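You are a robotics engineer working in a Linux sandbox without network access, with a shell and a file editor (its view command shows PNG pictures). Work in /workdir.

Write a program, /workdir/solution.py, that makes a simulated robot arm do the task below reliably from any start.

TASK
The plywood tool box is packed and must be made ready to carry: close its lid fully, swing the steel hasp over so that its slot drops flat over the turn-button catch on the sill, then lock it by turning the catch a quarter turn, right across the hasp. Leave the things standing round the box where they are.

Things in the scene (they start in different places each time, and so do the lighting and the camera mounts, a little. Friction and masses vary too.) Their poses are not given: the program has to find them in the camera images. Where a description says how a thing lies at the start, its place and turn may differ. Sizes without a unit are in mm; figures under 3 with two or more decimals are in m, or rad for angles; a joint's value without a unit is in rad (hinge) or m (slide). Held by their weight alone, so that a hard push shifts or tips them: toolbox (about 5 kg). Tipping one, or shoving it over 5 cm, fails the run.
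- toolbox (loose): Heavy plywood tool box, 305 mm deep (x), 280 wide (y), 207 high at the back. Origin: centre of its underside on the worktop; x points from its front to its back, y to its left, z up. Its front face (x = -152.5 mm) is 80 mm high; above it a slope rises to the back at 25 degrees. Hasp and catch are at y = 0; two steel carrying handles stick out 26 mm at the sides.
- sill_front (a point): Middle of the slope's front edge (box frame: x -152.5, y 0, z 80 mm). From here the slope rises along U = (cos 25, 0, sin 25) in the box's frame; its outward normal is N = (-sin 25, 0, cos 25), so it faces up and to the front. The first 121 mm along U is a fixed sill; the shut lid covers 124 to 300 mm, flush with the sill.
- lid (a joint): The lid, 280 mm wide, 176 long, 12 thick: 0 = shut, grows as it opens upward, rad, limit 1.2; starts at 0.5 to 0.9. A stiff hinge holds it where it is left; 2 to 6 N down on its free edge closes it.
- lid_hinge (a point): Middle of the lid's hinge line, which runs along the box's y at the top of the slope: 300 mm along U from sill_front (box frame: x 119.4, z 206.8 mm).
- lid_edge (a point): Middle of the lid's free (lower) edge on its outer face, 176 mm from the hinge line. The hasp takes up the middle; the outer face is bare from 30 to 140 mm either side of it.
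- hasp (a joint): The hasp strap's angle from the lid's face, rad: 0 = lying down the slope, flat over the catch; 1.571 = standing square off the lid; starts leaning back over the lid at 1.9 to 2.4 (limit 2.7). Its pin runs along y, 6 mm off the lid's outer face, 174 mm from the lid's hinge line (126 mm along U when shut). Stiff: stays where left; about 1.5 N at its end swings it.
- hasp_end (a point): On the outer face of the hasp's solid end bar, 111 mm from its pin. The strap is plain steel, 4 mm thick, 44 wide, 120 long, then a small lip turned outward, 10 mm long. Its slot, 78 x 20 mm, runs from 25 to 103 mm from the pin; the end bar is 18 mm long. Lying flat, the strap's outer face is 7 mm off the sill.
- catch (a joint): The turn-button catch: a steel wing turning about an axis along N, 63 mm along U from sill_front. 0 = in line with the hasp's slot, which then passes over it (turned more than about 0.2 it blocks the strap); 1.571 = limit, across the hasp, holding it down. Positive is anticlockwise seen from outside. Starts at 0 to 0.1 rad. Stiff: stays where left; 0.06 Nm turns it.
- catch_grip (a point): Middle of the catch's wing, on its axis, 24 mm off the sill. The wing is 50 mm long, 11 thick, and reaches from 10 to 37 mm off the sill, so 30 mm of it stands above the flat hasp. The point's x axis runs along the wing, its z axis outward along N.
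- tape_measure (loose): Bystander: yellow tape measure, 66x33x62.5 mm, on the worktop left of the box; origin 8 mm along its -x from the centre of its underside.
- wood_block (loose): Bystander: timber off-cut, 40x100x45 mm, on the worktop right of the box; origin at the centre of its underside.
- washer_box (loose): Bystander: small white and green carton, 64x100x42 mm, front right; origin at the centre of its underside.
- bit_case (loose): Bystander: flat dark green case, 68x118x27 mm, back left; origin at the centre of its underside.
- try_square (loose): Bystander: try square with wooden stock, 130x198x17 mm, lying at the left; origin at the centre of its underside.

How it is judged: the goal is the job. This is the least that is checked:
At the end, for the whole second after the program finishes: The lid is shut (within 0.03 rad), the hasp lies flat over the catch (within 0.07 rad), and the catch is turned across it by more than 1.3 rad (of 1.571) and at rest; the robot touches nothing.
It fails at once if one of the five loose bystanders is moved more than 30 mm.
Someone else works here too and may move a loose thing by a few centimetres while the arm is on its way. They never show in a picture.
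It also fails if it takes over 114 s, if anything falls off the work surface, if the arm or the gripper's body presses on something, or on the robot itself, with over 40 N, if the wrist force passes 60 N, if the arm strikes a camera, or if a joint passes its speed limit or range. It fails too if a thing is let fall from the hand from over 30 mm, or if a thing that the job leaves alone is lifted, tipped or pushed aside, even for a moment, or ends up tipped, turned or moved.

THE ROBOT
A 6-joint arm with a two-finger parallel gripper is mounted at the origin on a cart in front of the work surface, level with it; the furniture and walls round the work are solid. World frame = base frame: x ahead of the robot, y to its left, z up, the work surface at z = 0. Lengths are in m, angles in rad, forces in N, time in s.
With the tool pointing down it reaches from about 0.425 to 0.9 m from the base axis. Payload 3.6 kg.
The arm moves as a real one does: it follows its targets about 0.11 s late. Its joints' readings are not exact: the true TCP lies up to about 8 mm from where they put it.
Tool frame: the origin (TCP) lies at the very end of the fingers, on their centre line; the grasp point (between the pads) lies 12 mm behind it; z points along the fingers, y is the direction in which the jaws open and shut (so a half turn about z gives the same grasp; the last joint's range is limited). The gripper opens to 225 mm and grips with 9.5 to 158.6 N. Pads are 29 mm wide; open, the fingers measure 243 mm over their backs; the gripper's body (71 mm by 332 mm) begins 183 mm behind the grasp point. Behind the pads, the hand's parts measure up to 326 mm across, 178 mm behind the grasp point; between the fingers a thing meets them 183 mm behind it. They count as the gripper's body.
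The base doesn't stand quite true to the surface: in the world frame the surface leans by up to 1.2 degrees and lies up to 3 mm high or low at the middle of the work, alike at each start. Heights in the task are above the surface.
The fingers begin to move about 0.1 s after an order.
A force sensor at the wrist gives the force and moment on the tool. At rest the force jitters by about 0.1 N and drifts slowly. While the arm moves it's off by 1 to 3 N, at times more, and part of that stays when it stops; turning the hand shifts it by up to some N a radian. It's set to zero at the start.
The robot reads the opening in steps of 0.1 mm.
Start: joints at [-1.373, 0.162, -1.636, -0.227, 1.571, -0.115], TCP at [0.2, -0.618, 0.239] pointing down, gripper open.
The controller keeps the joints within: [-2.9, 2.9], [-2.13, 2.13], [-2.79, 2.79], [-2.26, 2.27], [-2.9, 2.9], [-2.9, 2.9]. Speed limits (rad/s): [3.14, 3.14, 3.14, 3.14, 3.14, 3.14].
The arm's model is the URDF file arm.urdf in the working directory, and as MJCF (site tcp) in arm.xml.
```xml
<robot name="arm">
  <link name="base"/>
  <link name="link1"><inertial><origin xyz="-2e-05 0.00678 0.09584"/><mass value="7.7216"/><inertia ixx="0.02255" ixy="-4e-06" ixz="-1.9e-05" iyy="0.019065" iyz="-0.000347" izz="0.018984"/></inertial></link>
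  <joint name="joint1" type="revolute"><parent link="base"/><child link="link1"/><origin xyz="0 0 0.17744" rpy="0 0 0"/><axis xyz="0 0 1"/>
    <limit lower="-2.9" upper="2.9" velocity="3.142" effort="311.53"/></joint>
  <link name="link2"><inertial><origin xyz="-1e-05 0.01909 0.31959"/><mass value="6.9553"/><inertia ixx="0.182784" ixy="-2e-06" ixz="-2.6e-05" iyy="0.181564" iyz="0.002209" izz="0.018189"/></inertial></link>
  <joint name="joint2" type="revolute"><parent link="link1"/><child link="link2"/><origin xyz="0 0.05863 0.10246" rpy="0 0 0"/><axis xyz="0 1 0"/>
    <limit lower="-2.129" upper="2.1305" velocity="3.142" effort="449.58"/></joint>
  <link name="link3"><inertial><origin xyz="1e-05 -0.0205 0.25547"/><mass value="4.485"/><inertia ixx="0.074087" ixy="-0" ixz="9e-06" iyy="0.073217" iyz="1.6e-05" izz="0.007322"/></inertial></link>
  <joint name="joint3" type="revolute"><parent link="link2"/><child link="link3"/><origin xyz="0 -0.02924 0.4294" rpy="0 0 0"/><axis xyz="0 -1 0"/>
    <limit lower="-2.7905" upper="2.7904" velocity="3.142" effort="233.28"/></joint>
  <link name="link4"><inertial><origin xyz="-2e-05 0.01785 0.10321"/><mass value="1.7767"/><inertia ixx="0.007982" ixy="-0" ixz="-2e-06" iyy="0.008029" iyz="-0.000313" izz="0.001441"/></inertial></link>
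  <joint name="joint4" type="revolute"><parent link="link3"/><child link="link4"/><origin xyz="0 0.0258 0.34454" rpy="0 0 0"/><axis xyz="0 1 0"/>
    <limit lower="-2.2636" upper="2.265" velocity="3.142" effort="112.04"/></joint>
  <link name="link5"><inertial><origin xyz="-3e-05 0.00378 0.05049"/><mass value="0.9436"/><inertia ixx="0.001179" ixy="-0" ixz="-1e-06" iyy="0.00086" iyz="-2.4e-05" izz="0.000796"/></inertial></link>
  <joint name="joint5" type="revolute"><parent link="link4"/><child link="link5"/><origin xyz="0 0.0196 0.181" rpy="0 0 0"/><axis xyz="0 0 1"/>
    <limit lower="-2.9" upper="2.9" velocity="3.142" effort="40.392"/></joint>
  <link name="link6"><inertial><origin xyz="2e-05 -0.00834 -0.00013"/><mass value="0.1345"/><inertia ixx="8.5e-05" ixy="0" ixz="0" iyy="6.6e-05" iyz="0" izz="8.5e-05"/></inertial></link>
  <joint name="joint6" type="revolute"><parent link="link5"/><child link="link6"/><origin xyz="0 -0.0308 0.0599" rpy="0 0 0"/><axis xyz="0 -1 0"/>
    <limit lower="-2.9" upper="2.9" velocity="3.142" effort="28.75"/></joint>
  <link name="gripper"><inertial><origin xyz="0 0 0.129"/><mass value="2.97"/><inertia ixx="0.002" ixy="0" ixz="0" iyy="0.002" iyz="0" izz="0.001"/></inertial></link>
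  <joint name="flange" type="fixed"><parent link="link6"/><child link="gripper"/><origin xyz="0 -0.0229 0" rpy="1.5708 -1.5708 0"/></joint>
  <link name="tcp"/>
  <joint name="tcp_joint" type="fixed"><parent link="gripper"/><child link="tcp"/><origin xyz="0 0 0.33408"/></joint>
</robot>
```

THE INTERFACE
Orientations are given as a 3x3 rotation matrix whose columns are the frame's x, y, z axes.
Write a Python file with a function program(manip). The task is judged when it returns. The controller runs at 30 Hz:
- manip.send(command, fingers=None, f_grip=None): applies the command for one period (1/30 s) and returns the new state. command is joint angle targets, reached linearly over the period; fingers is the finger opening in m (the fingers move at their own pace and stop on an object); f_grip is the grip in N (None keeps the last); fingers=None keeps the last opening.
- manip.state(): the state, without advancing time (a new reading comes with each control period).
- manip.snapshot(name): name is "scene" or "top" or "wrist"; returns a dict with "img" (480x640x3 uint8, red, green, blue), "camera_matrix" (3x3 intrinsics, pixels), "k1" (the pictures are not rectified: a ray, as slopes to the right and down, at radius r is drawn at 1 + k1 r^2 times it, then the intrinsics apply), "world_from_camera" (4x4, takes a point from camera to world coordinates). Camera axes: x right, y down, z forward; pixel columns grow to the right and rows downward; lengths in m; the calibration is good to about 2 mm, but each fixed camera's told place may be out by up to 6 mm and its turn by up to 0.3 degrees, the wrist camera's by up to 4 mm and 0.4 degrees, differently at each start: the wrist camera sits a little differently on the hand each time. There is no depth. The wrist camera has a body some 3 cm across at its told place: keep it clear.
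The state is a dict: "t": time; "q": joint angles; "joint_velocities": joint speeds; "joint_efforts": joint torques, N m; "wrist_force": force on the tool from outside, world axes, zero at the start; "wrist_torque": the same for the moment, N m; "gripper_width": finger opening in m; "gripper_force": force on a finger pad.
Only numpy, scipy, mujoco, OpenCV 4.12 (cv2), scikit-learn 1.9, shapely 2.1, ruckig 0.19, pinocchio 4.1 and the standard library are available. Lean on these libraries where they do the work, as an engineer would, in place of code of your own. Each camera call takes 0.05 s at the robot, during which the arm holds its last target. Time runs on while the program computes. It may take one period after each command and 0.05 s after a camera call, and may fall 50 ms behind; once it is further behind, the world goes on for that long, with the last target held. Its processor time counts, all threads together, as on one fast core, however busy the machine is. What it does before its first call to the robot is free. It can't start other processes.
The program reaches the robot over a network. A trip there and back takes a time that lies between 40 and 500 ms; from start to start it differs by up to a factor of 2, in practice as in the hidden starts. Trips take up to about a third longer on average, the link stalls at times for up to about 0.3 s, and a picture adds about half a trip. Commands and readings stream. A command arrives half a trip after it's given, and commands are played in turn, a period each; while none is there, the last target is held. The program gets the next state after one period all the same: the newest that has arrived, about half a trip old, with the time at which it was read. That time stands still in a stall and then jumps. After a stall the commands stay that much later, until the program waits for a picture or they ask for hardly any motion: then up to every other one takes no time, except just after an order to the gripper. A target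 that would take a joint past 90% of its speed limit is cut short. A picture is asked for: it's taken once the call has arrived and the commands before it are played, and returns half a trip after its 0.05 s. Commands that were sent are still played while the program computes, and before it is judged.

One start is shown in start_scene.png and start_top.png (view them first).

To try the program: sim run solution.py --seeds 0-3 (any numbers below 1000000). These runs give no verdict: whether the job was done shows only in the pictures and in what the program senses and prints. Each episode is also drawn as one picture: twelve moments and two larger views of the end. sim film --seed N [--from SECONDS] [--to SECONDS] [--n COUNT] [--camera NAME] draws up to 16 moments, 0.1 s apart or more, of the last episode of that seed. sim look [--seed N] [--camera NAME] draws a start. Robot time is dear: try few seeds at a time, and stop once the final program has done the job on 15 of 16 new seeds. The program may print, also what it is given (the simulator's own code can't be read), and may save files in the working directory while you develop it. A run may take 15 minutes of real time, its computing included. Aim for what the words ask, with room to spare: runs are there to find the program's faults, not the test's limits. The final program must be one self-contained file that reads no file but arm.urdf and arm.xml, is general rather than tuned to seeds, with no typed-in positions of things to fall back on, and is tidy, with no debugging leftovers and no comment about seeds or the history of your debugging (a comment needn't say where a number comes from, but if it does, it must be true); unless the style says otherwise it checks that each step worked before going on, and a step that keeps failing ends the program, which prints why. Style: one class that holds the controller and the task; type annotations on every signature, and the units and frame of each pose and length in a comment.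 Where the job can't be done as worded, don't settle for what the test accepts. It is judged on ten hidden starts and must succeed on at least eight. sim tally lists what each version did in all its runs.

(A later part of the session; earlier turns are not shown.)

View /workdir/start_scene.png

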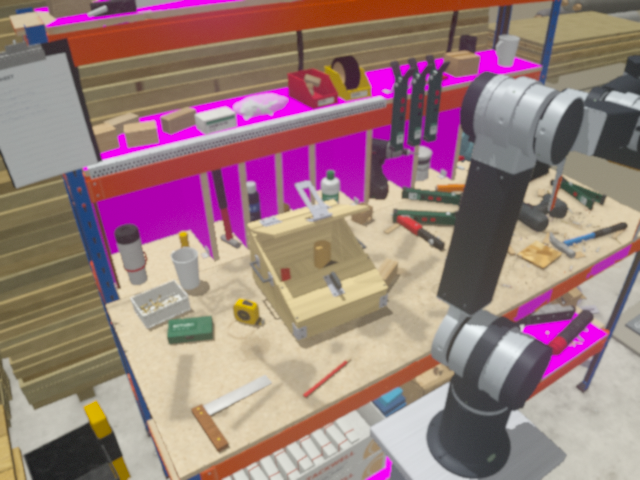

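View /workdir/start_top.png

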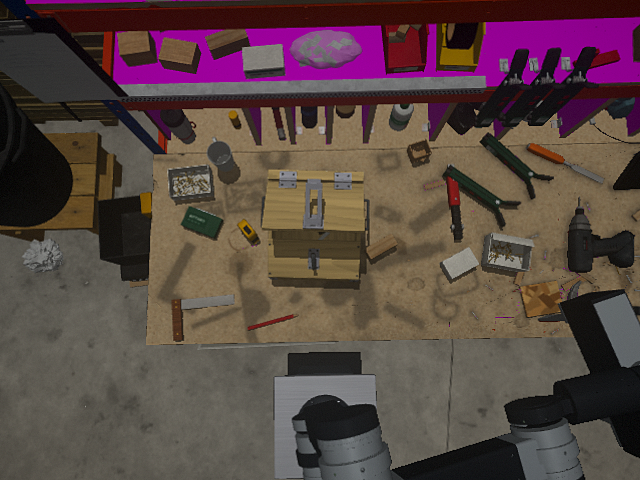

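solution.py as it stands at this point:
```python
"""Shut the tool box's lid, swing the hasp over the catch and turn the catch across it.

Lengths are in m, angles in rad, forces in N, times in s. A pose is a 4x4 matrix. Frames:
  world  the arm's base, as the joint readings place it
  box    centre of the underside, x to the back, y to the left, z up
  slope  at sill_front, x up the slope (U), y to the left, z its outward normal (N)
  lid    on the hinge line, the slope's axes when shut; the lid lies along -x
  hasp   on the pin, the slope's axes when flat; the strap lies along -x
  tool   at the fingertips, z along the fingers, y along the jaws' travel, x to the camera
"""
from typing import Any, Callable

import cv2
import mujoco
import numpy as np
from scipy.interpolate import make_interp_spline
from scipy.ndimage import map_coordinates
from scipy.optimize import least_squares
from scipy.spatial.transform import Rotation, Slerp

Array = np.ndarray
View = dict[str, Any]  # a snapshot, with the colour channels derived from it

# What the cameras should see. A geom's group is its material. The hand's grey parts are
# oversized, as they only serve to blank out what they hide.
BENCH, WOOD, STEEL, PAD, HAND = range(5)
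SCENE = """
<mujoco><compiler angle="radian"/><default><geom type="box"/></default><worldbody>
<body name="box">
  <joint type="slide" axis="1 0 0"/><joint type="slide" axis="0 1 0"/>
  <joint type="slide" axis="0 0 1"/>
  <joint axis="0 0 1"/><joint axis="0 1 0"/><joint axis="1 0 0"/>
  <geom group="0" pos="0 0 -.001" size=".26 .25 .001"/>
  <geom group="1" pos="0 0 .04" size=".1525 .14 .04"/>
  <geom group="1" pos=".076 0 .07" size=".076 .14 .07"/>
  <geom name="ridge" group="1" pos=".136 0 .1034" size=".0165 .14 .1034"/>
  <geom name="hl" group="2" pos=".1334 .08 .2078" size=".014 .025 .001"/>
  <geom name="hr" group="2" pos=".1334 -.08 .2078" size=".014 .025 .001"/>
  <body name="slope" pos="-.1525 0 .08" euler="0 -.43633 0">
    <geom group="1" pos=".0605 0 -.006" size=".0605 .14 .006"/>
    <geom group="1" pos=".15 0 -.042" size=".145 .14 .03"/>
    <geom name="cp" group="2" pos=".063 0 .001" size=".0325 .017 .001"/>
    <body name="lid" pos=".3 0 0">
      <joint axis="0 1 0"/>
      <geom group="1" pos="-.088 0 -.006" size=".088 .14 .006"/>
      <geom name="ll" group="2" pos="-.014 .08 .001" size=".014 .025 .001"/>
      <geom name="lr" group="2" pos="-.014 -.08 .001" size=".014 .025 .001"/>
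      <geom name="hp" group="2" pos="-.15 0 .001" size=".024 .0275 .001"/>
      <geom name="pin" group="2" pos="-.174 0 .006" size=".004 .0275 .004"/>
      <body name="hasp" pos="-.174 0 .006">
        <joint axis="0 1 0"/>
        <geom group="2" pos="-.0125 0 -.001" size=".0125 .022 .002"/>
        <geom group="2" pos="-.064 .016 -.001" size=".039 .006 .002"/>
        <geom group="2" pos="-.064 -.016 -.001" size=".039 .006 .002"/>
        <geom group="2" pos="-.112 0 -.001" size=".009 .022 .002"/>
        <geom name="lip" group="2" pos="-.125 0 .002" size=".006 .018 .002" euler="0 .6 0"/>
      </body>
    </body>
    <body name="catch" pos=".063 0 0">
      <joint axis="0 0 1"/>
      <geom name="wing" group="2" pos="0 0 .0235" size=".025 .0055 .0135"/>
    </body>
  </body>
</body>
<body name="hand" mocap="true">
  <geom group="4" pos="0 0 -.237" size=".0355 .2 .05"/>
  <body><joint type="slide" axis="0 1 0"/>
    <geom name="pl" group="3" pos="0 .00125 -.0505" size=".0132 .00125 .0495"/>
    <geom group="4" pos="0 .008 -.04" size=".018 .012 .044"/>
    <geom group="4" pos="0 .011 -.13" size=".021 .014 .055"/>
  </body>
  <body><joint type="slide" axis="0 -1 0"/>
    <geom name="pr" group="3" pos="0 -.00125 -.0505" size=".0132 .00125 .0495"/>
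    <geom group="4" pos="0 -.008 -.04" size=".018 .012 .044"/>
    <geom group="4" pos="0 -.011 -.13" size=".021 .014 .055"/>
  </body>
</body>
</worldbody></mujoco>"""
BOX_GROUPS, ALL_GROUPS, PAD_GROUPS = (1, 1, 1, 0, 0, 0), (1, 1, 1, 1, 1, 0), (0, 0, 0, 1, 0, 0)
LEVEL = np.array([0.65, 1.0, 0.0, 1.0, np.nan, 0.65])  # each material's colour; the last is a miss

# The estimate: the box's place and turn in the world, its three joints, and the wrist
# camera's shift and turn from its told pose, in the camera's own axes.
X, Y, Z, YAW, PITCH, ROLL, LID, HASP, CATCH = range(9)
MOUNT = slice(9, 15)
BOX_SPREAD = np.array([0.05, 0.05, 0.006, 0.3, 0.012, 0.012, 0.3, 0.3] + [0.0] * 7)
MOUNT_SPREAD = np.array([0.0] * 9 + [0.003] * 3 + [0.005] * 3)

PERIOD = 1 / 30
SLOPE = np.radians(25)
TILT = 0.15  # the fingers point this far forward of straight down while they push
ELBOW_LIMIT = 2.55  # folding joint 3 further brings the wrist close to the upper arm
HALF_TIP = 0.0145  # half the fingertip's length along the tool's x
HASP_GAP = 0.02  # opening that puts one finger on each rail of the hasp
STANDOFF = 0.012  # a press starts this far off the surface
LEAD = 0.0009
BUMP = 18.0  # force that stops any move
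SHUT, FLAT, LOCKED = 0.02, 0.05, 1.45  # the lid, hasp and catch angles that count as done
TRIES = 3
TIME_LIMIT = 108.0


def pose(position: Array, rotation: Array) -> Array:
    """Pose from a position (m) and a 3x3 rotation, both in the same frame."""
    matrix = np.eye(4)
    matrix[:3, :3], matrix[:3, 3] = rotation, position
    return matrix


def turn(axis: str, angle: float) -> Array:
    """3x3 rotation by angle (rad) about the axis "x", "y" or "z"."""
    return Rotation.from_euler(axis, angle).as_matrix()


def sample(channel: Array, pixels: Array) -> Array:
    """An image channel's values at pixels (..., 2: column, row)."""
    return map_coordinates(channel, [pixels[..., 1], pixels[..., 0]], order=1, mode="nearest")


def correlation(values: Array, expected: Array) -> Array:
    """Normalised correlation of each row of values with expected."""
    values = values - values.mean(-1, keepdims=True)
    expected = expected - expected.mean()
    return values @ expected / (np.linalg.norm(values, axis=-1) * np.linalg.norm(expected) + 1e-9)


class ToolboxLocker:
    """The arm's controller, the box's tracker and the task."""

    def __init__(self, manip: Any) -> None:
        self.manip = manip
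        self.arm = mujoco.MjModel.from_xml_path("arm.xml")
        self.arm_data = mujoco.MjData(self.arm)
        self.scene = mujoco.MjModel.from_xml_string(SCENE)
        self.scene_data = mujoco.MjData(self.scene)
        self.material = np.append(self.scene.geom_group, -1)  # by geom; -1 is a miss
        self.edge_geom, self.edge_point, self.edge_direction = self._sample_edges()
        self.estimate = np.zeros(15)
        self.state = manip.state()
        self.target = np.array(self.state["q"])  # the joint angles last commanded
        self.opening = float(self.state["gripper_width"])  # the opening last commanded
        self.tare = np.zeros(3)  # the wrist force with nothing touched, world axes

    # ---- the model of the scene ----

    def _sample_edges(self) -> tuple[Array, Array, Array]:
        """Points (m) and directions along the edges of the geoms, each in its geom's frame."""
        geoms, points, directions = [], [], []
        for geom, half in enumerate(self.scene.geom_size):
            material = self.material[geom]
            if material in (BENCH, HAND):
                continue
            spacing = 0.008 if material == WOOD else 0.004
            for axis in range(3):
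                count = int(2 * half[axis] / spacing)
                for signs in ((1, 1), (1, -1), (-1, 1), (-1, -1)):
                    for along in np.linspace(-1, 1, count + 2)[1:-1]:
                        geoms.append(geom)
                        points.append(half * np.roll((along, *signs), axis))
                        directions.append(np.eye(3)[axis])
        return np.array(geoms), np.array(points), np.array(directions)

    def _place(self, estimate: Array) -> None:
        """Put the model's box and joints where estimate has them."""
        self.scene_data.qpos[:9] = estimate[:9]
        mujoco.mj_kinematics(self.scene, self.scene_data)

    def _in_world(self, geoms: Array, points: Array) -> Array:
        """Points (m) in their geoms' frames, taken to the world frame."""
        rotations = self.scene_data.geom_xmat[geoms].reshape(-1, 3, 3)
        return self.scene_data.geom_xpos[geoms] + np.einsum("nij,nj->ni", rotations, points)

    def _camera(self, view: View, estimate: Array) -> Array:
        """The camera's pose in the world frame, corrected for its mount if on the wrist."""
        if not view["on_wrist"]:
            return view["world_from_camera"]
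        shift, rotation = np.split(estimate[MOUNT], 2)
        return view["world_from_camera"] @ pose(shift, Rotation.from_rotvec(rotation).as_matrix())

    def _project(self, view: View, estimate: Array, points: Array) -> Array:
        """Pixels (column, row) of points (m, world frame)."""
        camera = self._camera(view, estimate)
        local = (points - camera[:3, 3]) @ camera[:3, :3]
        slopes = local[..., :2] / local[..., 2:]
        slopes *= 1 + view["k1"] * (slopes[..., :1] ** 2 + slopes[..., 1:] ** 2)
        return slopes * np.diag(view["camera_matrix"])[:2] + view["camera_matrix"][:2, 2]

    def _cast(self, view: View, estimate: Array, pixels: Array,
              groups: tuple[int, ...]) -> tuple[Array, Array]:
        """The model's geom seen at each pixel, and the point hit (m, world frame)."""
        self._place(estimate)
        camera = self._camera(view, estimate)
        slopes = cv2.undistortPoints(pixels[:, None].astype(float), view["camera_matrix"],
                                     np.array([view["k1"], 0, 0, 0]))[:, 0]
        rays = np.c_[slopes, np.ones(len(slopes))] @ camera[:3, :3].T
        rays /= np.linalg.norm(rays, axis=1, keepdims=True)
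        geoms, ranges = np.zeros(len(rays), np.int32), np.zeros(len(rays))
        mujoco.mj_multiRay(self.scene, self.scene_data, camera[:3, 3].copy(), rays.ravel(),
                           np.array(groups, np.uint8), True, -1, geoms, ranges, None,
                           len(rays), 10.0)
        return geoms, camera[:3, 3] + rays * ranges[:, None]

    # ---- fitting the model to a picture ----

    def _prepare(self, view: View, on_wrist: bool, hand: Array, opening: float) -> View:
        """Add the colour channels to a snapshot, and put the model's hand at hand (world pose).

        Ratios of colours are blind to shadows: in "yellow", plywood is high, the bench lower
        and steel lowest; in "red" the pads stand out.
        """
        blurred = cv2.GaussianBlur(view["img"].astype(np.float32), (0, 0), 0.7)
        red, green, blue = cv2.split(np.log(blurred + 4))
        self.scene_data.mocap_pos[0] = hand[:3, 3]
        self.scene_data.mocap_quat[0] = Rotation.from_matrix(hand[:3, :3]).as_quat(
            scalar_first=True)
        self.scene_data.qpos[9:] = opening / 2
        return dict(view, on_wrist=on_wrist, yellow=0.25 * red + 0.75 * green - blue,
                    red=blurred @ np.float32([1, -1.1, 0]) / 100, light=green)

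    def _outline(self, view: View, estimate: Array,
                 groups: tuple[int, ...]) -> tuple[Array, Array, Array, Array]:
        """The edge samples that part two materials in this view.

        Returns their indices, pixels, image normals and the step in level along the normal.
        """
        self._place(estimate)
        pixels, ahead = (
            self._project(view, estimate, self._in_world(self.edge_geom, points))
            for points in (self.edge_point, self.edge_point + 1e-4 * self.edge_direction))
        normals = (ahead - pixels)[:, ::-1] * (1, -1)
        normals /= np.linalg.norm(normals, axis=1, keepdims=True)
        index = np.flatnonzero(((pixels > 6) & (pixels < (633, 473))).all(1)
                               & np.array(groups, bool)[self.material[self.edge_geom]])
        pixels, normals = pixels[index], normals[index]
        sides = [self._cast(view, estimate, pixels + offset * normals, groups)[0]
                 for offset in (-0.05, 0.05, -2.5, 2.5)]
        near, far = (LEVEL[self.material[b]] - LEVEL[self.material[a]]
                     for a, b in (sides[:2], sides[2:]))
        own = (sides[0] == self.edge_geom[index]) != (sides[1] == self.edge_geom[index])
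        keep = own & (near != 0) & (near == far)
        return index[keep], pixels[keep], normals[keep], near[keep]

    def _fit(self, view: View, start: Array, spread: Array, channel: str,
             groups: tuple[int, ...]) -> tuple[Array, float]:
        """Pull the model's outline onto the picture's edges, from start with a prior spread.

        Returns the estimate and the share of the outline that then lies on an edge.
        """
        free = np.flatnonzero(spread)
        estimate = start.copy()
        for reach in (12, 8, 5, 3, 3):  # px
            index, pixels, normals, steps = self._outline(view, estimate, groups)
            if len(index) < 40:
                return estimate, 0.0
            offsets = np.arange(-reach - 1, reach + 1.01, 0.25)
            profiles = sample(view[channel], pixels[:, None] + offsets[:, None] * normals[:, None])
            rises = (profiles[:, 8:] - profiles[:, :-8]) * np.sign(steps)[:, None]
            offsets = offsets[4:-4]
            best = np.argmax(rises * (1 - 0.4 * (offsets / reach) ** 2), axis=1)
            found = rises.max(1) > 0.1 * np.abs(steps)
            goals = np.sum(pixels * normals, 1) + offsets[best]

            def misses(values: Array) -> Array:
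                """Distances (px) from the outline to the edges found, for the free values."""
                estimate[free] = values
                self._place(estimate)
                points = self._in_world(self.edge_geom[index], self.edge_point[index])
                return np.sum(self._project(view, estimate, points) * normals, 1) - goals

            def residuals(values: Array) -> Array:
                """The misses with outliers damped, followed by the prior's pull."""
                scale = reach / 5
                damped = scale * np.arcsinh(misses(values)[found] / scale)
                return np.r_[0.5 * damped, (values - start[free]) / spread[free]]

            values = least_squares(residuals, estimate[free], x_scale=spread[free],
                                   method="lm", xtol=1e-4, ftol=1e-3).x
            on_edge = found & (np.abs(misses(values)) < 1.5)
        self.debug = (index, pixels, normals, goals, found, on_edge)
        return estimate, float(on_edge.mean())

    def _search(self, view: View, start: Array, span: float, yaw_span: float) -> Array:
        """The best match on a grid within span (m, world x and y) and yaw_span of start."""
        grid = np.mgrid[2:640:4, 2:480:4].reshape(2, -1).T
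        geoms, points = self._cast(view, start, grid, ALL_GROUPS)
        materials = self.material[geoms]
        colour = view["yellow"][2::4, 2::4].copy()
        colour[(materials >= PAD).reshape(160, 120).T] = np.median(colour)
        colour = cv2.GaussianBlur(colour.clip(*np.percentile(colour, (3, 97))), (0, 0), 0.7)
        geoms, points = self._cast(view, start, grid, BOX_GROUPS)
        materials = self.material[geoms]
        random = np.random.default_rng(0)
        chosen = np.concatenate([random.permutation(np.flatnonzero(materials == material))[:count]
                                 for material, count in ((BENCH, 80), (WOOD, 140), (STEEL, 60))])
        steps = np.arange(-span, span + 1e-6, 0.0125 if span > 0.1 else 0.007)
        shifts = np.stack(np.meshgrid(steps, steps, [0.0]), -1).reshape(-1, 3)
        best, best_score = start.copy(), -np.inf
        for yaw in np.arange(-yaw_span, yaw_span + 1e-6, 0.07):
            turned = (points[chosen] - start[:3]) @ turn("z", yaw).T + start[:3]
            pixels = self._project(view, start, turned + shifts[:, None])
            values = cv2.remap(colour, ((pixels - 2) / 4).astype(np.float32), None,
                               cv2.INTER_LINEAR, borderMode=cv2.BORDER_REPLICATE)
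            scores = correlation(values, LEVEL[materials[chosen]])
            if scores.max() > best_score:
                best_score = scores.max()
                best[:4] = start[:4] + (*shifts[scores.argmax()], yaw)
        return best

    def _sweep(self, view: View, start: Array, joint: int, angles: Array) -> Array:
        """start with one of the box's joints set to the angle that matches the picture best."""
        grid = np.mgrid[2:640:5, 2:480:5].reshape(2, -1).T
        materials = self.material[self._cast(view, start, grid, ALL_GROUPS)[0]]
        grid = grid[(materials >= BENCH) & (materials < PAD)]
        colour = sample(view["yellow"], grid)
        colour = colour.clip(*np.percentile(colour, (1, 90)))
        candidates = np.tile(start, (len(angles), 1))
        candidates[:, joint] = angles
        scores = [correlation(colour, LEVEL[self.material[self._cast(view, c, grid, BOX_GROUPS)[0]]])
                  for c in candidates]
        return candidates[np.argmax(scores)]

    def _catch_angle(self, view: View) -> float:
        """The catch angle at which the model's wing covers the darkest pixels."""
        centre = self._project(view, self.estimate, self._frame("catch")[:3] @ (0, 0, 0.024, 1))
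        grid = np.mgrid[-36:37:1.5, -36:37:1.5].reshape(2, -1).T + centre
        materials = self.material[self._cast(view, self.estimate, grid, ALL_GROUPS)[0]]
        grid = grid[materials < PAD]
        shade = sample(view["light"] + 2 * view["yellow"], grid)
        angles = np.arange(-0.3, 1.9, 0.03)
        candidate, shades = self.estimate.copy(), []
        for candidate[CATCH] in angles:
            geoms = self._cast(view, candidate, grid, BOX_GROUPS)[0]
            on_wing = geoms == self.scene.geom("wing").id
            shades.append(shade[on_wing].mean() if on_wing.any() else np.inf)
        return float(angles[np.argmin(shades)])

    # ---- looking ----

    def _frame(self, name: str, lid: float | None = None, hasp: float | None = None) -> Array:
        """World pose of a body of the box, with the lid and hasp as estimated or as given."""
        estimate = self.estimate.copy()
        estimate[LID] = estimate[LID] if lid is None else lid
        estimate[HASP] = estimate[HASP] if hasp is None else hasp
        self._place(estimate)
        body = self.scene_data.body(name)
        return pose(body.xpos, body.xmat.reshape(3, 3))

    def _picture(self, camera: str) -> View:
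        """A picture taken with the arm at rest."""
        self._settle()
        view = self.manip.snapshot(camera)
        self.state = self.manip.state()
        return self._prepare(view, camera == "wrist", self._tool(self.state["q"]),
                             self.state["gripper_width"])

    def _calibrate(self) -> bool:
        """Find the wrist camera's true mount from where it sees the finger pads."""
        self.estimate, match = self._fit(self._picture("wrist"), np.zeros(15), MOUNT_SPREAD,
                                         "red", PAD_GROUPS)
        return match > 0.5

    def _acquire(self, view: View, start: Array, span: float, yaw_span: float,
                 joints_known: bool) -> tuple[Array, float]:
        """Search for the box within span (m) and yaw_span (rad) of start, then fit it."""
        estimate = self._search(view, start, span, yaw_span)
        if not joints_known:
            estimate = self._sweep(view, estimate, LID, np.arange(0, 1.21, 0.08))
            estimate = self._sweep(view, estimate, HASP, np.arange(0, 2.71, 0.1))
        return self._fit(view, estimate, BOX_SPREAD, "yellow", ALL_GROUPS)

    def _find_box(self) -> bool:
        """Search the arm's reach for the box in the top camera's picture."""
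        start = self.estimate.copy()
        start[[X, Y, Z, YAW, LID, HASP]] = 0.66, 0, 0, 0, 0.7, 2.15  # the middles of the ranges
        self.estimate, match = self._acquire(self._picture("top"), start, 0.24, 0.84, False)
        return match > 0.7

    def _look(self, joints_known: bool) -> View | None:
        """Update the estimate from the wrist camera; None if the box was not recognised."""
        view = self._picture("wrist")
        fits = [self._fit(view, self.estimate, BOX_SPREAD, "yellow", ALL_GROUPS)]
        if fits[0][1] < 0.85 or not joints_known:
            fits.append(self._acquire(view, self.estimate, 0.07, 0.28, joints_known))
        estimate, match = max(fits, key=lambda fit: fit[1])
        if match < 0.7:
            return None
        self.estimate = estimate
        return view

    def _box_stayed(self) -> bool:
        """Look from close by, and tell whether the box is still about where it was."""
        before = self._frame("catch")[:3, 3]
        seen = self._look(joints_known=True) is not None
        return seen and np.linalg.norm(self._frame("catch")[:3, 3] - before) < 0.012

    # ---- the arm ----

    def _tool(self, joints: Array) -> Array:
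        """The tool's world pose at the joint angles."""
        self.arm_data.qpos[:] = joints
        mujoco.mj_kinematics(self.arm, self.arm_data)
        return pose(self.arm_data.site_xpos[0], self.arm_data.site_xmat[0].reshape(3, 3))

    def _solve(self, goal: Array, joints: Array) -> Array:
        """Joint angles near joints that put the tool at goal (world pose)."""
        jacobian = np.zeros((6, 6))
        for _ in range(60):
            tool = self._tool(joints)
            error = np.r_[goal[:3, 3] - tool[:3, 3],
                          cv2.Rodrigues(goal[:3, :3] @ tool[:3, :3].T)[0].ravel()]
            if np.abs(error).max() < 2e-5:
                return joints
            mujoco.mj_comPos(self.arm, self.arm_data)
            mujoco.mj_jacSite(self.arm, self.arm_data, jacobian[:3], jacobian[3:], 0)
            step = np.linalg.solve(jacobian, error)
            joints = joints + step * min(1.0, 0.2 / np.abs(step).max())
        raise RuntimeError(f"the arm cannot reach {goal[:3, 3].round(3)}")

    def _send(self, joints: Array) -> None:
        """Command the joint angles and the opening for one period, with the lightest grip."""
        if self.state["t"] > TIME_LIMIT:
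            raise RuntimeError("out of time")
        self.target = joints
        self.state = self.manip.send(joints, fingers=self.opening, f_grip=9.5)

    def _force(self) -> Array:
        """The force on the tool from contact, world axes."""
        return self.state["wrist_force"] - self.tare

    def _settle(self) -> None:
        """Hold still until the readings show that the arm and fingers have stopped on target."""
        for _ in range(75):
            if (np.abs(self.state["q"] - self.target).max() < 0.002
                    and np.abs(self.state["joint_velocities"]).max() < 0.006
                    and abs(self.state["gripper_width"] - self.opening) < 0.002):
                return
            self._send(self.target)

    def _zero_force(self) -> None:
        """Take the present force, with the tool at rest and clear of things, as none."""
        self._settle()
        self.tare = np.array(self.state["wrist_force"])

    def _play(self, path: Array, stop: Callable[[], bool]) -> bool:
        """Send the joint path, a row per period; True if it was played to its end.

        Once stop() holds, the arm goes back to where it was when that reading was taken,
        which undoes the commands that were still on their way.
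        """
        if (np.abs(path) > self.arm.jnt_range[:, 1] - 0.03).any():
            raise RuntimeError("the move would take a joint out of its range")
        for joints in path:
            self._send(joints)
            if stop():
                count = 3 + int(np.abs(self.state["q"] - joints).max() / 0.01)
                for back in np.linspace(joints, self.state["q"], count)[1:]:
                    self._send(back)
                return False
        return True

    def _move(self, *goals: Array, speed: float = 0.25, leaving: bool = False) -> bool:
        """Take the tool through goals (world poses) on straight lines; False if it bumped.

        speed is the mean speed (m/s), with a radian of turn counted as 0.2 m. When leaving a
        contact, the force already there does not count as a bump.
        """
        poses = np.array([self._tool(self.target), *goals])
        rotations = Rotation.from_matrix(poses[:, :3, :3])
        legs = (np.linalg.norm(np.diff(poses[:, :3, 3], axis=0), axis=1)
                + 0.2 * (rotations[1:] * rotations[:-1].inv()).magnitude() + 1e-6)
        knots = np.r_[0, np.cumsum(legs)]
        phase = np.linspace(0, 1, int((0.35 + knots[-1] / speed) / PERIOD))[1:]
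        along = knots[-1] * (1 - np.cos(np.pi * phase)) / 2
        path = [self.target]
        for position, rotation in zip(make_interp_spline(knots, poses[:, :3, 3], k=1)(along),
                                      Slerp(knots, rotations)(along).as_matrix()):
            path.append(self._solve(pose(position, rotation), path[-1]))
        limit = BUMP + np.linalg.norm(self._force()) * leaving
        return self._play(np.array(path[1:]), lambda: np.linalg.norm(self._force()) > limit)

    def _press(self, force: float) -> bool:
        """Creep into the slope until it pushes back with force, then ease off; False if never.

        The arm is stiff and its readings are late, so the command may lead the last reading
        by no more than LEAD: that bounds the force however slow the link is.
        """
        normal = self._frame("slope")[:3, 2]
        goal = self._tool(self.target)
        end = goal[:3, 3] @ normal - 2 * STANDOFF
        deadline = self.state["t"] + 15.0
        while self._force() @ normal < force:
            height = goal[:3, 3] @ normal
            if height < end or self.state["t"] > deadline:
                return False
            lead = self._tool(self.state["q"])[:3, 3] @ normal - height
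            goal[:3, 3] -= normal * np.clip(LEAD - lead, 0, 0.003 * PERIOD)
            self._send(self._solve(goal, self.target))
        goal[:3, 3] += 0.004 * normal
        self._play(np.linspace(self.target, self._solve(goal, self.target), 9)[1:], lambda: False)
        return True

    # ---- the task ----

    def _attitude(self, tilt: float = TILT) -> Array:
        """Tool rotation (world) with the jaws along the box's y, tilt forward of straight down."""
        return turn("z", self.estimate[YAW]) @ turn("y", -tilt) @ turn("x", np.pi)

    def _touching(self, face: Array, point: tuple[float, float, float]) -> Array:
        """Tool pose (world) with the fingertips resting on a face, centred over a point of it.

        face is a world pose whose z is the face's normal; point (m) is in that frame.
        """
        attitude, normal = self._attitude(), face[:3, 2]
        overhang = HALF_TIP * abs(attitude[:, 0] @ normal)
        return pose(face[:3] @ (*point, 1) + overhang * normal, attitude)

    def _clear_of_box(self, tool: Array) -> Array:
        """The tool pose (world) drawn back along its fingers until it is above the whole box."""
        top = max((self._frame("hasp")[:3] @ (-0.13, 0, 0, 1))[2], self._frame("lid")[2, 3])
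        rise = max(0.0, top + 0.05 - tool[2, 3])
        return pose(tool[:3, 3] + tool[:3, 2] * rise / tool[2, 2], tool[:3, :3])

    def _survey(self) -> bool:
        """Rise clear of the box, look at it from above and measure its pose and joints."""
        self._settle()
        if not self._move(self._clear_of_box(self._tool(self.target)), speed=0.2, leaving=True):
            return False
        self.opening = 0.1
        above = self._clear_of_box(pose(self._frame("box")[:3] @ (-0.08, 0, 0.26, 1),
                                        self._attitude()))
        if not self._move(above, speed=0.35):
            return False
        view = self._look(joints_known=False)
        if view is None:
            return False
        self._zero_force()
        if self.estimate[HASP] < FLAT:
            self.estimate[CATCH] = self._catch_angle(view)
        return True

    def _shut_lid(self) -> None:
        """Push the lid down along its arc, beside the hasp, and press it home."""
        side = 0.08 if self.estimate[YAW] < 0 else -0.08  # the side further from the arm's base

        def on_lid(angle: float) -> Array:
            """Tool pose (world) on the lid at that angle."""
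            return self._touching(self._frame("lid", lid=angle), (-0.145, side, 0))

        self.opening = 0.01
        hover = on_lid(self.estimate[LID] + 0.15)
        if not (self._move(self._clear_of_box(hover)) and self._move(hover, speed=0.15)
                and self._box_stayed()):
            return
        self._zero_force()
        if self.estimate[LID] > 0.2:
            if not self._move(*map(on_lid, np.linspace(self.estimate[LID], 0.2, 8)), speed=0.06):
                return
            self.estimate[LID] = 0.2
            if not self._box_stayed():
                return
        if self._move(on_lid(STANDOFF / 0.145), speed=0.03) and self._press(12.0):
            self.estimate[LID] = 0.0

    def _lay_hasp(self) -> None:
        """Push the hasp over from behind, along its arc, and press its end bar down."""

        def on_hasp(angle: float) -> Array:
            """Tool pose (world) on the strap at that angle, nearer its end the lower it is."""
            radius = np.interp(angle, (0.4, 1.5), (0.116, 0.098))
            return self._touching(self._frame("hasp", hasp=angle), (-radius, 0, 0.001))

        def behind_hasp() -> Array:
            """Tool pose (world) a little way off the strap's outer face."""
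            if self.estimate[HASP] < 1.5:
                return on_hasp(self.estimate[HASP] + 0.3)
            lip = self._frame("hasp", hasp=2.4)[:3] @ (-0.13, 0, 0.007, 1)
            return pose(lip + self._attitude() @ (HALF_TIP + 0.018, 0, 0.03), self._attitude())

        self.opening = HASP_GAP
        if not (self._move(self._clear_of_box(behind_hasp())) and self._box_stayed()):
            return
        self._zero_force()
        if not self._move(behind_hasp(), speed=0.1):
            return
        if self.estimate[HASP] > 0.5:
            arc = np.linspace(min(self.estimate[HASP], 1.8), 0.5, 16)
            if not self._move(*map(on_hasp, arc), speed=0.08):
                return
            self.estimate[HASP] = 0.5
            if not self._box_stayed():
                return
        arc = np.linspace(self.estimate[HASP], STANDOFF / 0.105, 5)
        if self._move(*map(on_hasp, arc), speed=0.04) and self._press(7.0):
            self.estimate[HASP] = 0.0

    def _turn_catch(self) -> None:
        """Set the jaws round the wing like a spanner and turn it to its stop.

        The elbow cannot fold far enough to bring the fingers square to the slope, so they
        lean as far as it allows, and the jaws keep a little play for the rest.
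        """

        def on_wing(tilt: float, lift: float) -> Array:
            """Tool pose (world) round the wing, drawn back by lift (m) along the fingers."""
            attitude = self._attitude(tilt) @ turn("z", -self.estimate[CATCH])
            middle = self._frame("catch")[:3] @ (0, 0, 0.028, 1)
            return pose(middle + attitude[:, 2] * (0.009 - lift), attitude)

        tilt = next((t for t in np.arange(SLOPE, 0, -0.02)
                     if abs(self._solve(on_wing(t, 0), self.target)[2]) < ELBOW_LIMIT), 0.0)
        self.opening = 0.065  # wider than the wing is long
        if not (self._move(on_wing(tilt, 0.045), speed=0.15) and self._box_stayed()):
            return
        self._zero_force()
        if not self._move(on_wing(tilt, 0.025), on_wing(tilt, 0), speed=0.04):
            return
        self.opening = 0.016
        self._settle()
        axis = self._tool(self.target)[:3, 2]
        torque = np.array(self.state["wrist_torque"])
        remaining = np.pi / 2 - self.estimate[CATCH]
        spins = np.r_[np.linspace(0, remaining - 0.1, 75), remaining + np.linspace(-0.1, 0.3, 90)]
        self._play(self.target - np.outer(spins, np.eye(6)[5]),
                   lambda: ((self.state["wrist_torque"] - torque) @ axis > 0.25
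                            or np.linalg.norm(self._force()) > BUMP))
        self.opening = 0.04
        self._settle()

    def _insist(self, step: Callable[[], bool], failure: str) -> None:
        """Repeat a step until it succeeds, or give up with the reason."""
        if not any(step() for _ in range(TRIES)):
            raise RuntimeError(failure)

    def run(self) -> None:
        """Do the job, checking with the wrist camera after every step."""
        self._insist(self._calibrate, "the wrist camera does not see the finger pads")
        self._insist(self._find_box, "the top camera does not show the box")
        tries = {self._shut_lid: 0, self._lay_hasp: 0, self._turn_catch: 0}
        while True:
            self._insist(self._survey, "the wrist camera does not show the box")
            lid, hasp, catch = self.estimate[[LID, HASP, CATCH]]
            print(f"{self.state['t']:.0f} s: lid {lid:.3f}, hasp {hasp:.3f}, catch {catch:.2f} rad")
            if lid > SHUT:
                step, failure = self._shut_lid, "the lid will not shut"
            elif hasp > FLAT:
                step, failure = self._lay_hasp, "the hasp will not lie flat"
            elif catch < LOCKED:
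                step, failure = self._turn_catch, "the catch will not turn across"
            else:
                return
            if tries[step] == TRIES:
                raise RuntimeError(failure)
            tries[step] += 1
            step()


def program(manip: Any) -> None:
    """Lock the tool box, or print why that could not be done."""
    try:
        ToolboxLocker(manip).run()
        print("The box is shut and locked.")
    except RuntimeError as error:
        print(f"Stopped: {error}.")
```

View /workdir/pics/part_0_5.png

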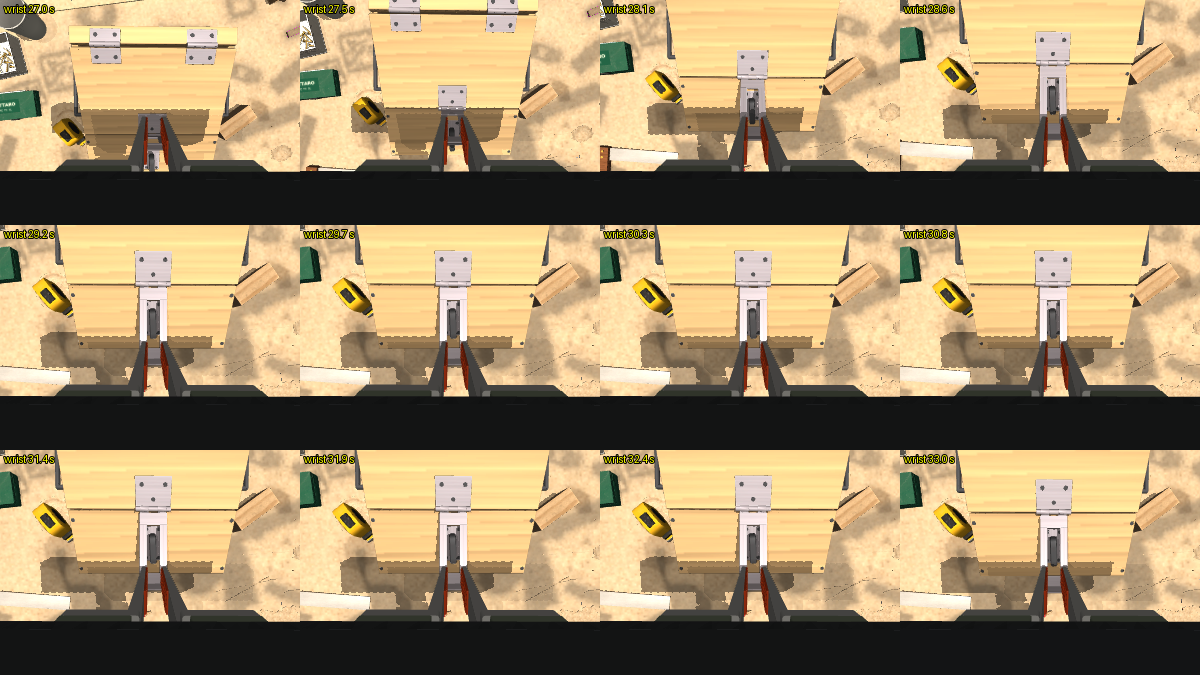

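```bash
cd /workdir; python - <<'E'
s=open('solution.py').read()
def rep(a,b,n=1):
    global s
    assert s.count(a)>=1,a
    s=s.replace(a,b)
rep('.00125 -.0505" size','.00125 -.0545" size')
rep('STANDOFF = 0.012','STANDOFF = 0.008')
rep('HASP_GAP = 0.02 ','HASP_GAP = 0.026 ')
rep('= 0.02, 0.05, 1.45','= 0.025, 0.05, 1.45')
rep('leaving: bool = False','limit: float = BUMP')
rep('''counted as 0.2 m. When leaving a
        contact, the force already there does not count as a bump.
''','''counted as 0.2 m; limit (N) is the
        force that counts as a bump.
''')
rep('''        limit = BUMP + np.linalg.norm(self._force()) * leaving\n''','')
rep('''speed=0.2, leaving=True):''','''speed=0.2,
                          limit=BUMP + np.linalg.norm(self._force())):''')
rep('''        deadline = self.state["t"] + 15.0\n''','')
rep(''' or self.state["t"] > deadline''','')
rep('np.clip(LEAD - lead, 0, 0.003 * PERIOD)','np.clip(LEAD - lead, 0.0006 * PERIOD, 0.003 * PERIOD)')
rep('''so the command may lead the last reading
        by no more than LEAD: that bounds the force however slow the link is.''','''so the command slows to a crawl whenever
        it leads the last reading by LEAD: that keeps the force low on a slow link.''')
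a=s.index('    def _shut_lid(');b=s.index('    def _turn_catch(')
s=s[:a]+'''    def _shut_lid(self) -> None:
        """Push the lid down along its arc, beside the hasp, and press it home."""
        side = 0.08 if self.estimate[YAW] < 0 else -0.08  # the side further from the arm's base
        radius, pause = 0.145, 0.2

        def on_lid(angle: float) -> Array:
            """Tool pose (world) on the lid at that angle."""
            return self._touching(self._frame("lid", lid=angle), (-radius, side, 0))

        self.opening = 0.01
        hover = on_lid(self.estimate[LID] + 0.25)
        if not (self._move(self._clear_of_box(hover)) and self._box_stayed()
                and self._move(hover, speed=0.12) and self._box_stayed()):
            return
        self._zero_force()
        if self.estimate[LID] > pause:
            arc = np.linspace(self.estimate[LID], pause, 8)
            if not self._move(*map(on_lid, arc), speed=0.05, limit=14.0):
                return
            self.estimate[LID] = pause
            if not self._box_stayed():
                return
        if self._move(on_lid(STANDOFF / radius), speed=0.025, limit=14.0) and self._press(12.0):
            self.estimate[LID] = 0.0

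    def _lay_hasp(self) -> None:
        """Push the hasp over from behind, along its arc, and press it flat astride the catch."""
        radius, pause = 0.108, 0.6

        def on_hasp(angle: float) -> Array:
            """Tool pose (world) on the strap at that angle.

            The fingertips' outer edge stays at radius, short of the lip, which it would hook.
            """
            strap = self._frame("hasp", hasp=angle)
            inset = HALF_TIP * abs(self._attitude()[:, 0] @ strap[:3, 0])
            return self._touching(strap, (inset - radius, 0, 0.001))

        def behind_hasp() -> Array:
            """Tool pose (world) off the strap's outer face, however far back it may lean."""
            if self.estimate[HASP] < 1.5:
                return on_hasp(self.estimate[HASP] + 0.3)
            lip = self._frame("hasp", hasp=2.4)[:3] @ (-0.13, 0, 0.007, 1)
            return pose(lip + self._attitude() @ (HALF_TIP + 0.018, 0, 0.03), self._attitude())

        self.opening = HASP_GAP
        if not (self._move(self._clear_of_box(behind_hasp())) and self._box_stayed()):
            return
        self._zero_force()
        if not self._move(behind_hasp(), speed=0.08, limit=10.0):
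            return
        if self.estimate[HASP] > pause:
            arc = np.linspace(min(self.estimate[HASP], 1.8), pause, 16)
            if not self._move(*map(on_hasp, arc), speed=0.06, limit=10.0):
                return
            self.estimate[HASP] = pause
            if not self._box_stayed():
                return
        arc = np.linspace(self.estimate[HASP], STANDOFF / (radius - 2 * HALF_TIP), 8)
        if self._move(*map(on_hasp, arc), speed=0.025, limit=10.0) and self._press(7.0):
            self.estimate[HASP] = 0.0

'''+s[b:]
rep('''        self.opening = 0.016
        self._settle()
''','''        self.opening = 0.017
        self._settle()
''')
open('solution.py','w').write(s)
s=open('devtail.py').read()
rep("    def _press(","""    def _find_box(s):
        r=super()._find_box();print('  top',s.estimate[:8],[round(q,2) for p in s.pics for e,q in p['fits']]);return r
    def _press(""")
open('devtail.py','w').write(s)
E
(cat solution.py; echo VERBOSE=True; cat devtail.py) > dev.py; sim run dev.py --seeds 5-8
```

```text
seed 5: ran (58.83 s, 2.2 s of it while the program computed)
  peaks (forces smoothed over 0.04 s; joint_speed as a share of its limit): {'wrist_N': 23.36, 'joint_speed': 0.58}
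  printed:
      top [ 0.5945  0.0442 -0.004  -0.1424 -0.0097  0.0143  0.5212  2.1218] [1.0, 0.97]
      look 6.3 _survey [ 0.5857  0.0437 -0.008  -0.1388  0.0107  0.0174  0.5274  2.0989] [0.96, 0.96]
    6 s: lid 0.527, hasp 2.099, catch 0.00 rad
      look 8.1 _shut_lid [ 0.585   0.0432 -0.0055 -0.1368  0.0139  0.0194  0.5082  2.119 ] [0.96]
      look 10.4 _shut_lid [ 0.5852  0.0435 -0.0054 -0.1359  0.015   0.0207  0.5129  2.1109] [0.91]
      look 13.4 _shut_lid [ 0.5856  0.0429 -0.0058 -0.1356  0.0118  0.0183  0.1961  2.1127] [0.92]
      press _shut_lid True tip height mm -0.1
      look 23.9 _survey [ 0.586   0.0436 -0.0079 -0.1375  0.0096  0.0169 -0.0014  2.1164] [0.95, 0.95]
    24 s: lid -0.001, hasp 2.116, catch 0.00 rad
      look 26.0 _lay_hasp [ 0.5864  0.0434 -0.0066 -0.1355  0.0089  0.0189  0.0166  2.0983] [0.95]
      look 32.5 _lay_hasp [ 0.5868  0.0434 -0.0067 -0.1383  0.0086  0.0146 -0.0041  0.702 ] [0.9]
      press _lay_hasp True tip height mm 8.1
      look 42.8 _survey [ 0.586   0.0431 -0.0077 -0.1394  0.0102  0.0133  0.0058  0.009 ] [0.94, 0.93]
    43 s: lid 0.006, hasp 0.009, catch 0.03 rad
      look 45.3 _turn_catch [ 0.5863  0.0435 -0.0072 -0.1384  0.0135  0.0156  0.0021  0.0118] [0.96]
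      look 57.0 _survey [ 0.5857  0.0436 -0.0076 -0.1386  0.0118  0.0163  0.0061  0.0067] [0.91, 0.9]
    57 s: lid 0.006, hasp 0.007, catch 1.56 rad
    DONE
    data/r_1799222912554.pkl box [ 0.5857  0.0436 -0.1386] mount [-0.0003  0.0037 -0.0013]
      peakF {'_survey': 21.3, '_shut_lid': 3.7, '_shut_lid/press': 24.7, '_lay_hasp': 5.2, '_lay_hasp/press': 16.3, '_turn_catch': 16.8}
seed 6: ran (59.86 s, 2.22 s of it while the program computed)
  peaks (forces smoothed over 0.04 s; joint_speed as a share of its limit): {'wrist_N': 18.47, 'joint_speed': 0.58}
  printed:
      top [ 0.6316  0.0077 -0.003   0.0315 -0.015   0.0173  0.8799  2.0915] [1.0, 0.97]
      look 6.4 _survey [ 0.6192  0.0084 -0.009   0.0321  0.0089  0.0205  0.8642  2.096 ] [0.95, 0.95]
    6 s: lid 0.864, hasp 2.096, catch 0.00 rad
      look 8.4 _shut_lid [ 0.6189  0.0091 -0.0077  0.0318  0.009   0.0216  0.8551  2.1363] [0.96]
      look 10.5 _shut_lid [ 0.6192  0.0089 -0.0073  0.0315  0.01    0.0201  0.8528  2.1408] [0.96]
      look 14.6 _shut_lid [ 0.6195  0.0089 -0.0066  0.0307  0.0077  0.0202  0.1862  2.1496] [0.91]
      press _shut_lid True tip height mm -0.3
      look 25.0 _survey [ 0.6201  0.0082 -0.0082  0.0329  0.0067  0.0196 -0.0131  2.1538] [0.95, 0.93]
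    25 s: lid -0.013, hasp 2.154, catch 0.00 rad
      look 27.1 _lay_hasp [ 0.6202  0.0077 -0.0072  0.0342  0.0066  0.0204  0.008   2.1403] [0.94]
      look 33.5 _lay_hasp [ 0.6206  0.0085 -0.0082  0.0331  0.0104  0.018  -0.0007  0.7189] [0.87]
      press _lay_hasp True tip height mm 8.2
      look 44.2 _survey [ 0.6195  0.0082 -0.0083  0.0326  0.0104  0.0195 -0.0053  0.028 ] [0.94, 0.96]
    44 s: lid -0.005, hasp 0.028, catch 0.06 rad
      look 46.8 _turn_catch [ 0.6206  0.0085 -0.009   0.0338  0.0139  0.0188  0.0114  0.0005] [0.93]
      look 58.0 _survey [ 0.6194  0.0083 -0.0086  0.0318  0.0095  0.0192 -0.0033  0.0248] [0.91, 0.91]
    58 s: lid -0.003, hasp 0.025, catch 1.56 rad
    DONE
    data/r_1799222912654.pkl box [0.6194 0.0083 0.0318] mount [-0.0008 -0.0001  0.0021]
      peakF {'_survey': 18.6, '_shut_lid': 4.6, '_shut_lid/press': 18.6, '_lay_hasp': 6.2, '_lay_hasp/press': 17.6, '_turn_catch': 13.5}
seed 7: ran (57.4 s, 2.29 s of it while the program computed)
  peaks (forces smoothed over 0.04 s; joint_speed as a share of its limit): {'wrist_N': 19.72, 'joint_speed': 0.56}
  printed:
      top [ 0.6222  0.0039 -0.0029 -0.3158 -0.0079  0.0175  0.6268  2.3303] [1.0, 0.98]
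      look 6.1 _survey [ 0.6095  0.0015 -0.0094 -0.315   0.0122  0.0116  0.6252  2.3326] [0.97, 0.97]
    6 s: lid 0.625, hasp 2.333, catch 0.00 rad
      look 7.9 _shut_lid [ 0.6081  0.0014 -0.0065 -0.315   0.0206  0.0136  0.6141  2.35  ] [0.98]
      look 9.9 _shut_lid [ 0.6082  0.0018 -0.0062 -0.3137  0.0225  0.0142  0.6131  2.3488] [0.95]
      look 13.2 _shut_lid [ 0.6094  0.0022 -0.006  -0.3124  0.0186  0.0165  0.195   2.3539] [0.9]
      press _shut_lid True tip height mm -0.8
      look 23.6 _survey [ 0.6094  0.0022 -0.0087 -0.3154  0.0153  0.0128 -0.0078  2.3606] [0.96, 0.95]
    24 s: lid -0.008, hasp 2.361, catch 0.00 rad
      look 25.7 _lay_hasp [ 0.6085  0.0017 -0.0066 -0.316   0.0185  0.0106 -0.004   2.3606] [0.96]
      look 31.9 _lay_hasp [ 0.6104  0.002  -0.0083 -0.3171  0.0177  0.008  -0.0029  0.6458] [0.93]
      press _lay_hasp True tip height mm 8.1
      look 41.5 _survey [ 0.6092  0.0022 -0.0088 -0.3166  0.0164  0.0108  0.0026  0.012 ] [0.95, 0.94]
    41 s: lid 0.003, hasp 0.012, catch -0.00 rad
      look 44.0 _turn_catch [ 0.6101  0.0021 -0.0088 -0.3166  0.0197  0.0094  0.006   0.003 ] [0.96]
      look 55.6 _survey [ 0.6092  0.0022 -0.0086 -0.3169  0.0168  0.0105  0.0055  0.0109] [0.9, 0.9]
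    56 s: lid 0.005, hasp 0.011, catch 1.56 rad
    DONE
    data/r_1799222913479.pkl box [ 0.6092  0.0022 -0.3169] mount [0.001  0.0003 0.0003]
      peakF {'_survey': 18.7, '_shut_lid': 3.7, '_shut_lid/press': 20.6, '_lay_hasp': 6.8, '_lay_hasp/press': 18.0, '_turn_catch': 13.8}
seed 8: ran (64.53 s, 2.27 s of it while the program computed)
  peaks (forces smoothed over 0.04 s; joint_speed as a share of its limit): {'wrist_N': 23.37, 'joint_speed': 0.6}
  printed:
      top [ 0.6046  0.0324 -0.0017  0.0694 -0.0157  0.0194  0.8818  2.0574] [1.0, 0.96]
      look 7.2 _survey [ 0.5964  0.0321 -0.0093  0.0715 -0.0006  0.0187  0.8688  2.0641] [0.95, 0.95]
    7 s: lid 0.869, hasp 2.064, catch 0.00 rad
      look 9.4 _shut_lid [ 0.5948  0.0324 -0.0076  0.0708  0.007   0.0178  0.8537  2.0982] [0.99]
      look 11.8 _shut_lid [ 0.5945  0.0321 -0.0068  0.0722  0.0101  0.016   0.8475  2.1046] [0.96]
      look 16.1 _shut_lid [ 0.595   0.033  -0.0062  0.0704  0.0058  0.0173  0.1857  2.1146] [0.91]
      press _shut_lid True tip height mm -0.3
      look 27.8 _survey [ 0.5955  0.0325 -0.0075  0.0727  0.0052  0.0197 -0.0156  2.119 ] [0.96, 0.96]
    28 s: lid -0.016, hasp 2.119, catch 0.00 rad
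      look 30.2 _lay_hasp [ 0.5958  0.0318 -0.0068  0.0745  0.004   0.0206  0.0139  2.107 ] [0.94]
      look 36.7 _lay_hasp [ 0.5965  0.0328 -0.0071  0.0723  0.0042  0.0162 -0.0061  0.7244] [0.9]
      press _lay_hasp True tip height mm 8.3
      look 47.7 _survey [ 0.5956  0.0321 -0.0083  0.0716  0.0049  0.0166  0.0007  0.0235] [0.95, 0.95]
    48 s: lid 0.001, hasp 0.023, catch 0.03 rad
      look 50.4 _turn_catch [ 0.596   0.0326 -0.0078  0.0719  0.0094  0.0153  0.0041  0.0156] [0.95]
      look 62.6 _survey [ 0.5952  0.0322 -0.0081  0.0713  0.0067  0.0164 -0.0015  0.0275] [0.92, 0.92]
    63 s: lid -0.001, hasp 0.027, catch 1.56 rad
    DONE
    data/r_1799222916302.pkl box [0.5952 0.0322 0.0713] mount [ 0.0014 -0.0002  0.0001]
      peakF {'_survey': 24.7, '_shut_lid': 4.3, '_shut_lid/press': 24.0, '_lay_hasp': 5.3, '_lay_hasp/press': 16.6, '_turn_catch': 12.1}
seed 5 drawn, picture: /workdir/pics/film_16_5.png
seed 6 drawn, picture: /workdir/pics/film_16_6.png
seed 7 drawn, picture: /workdir/pics/film_16_7.png
seed 8 drawn, picture: /workdir/pics/film_16_8.png
4 run
```

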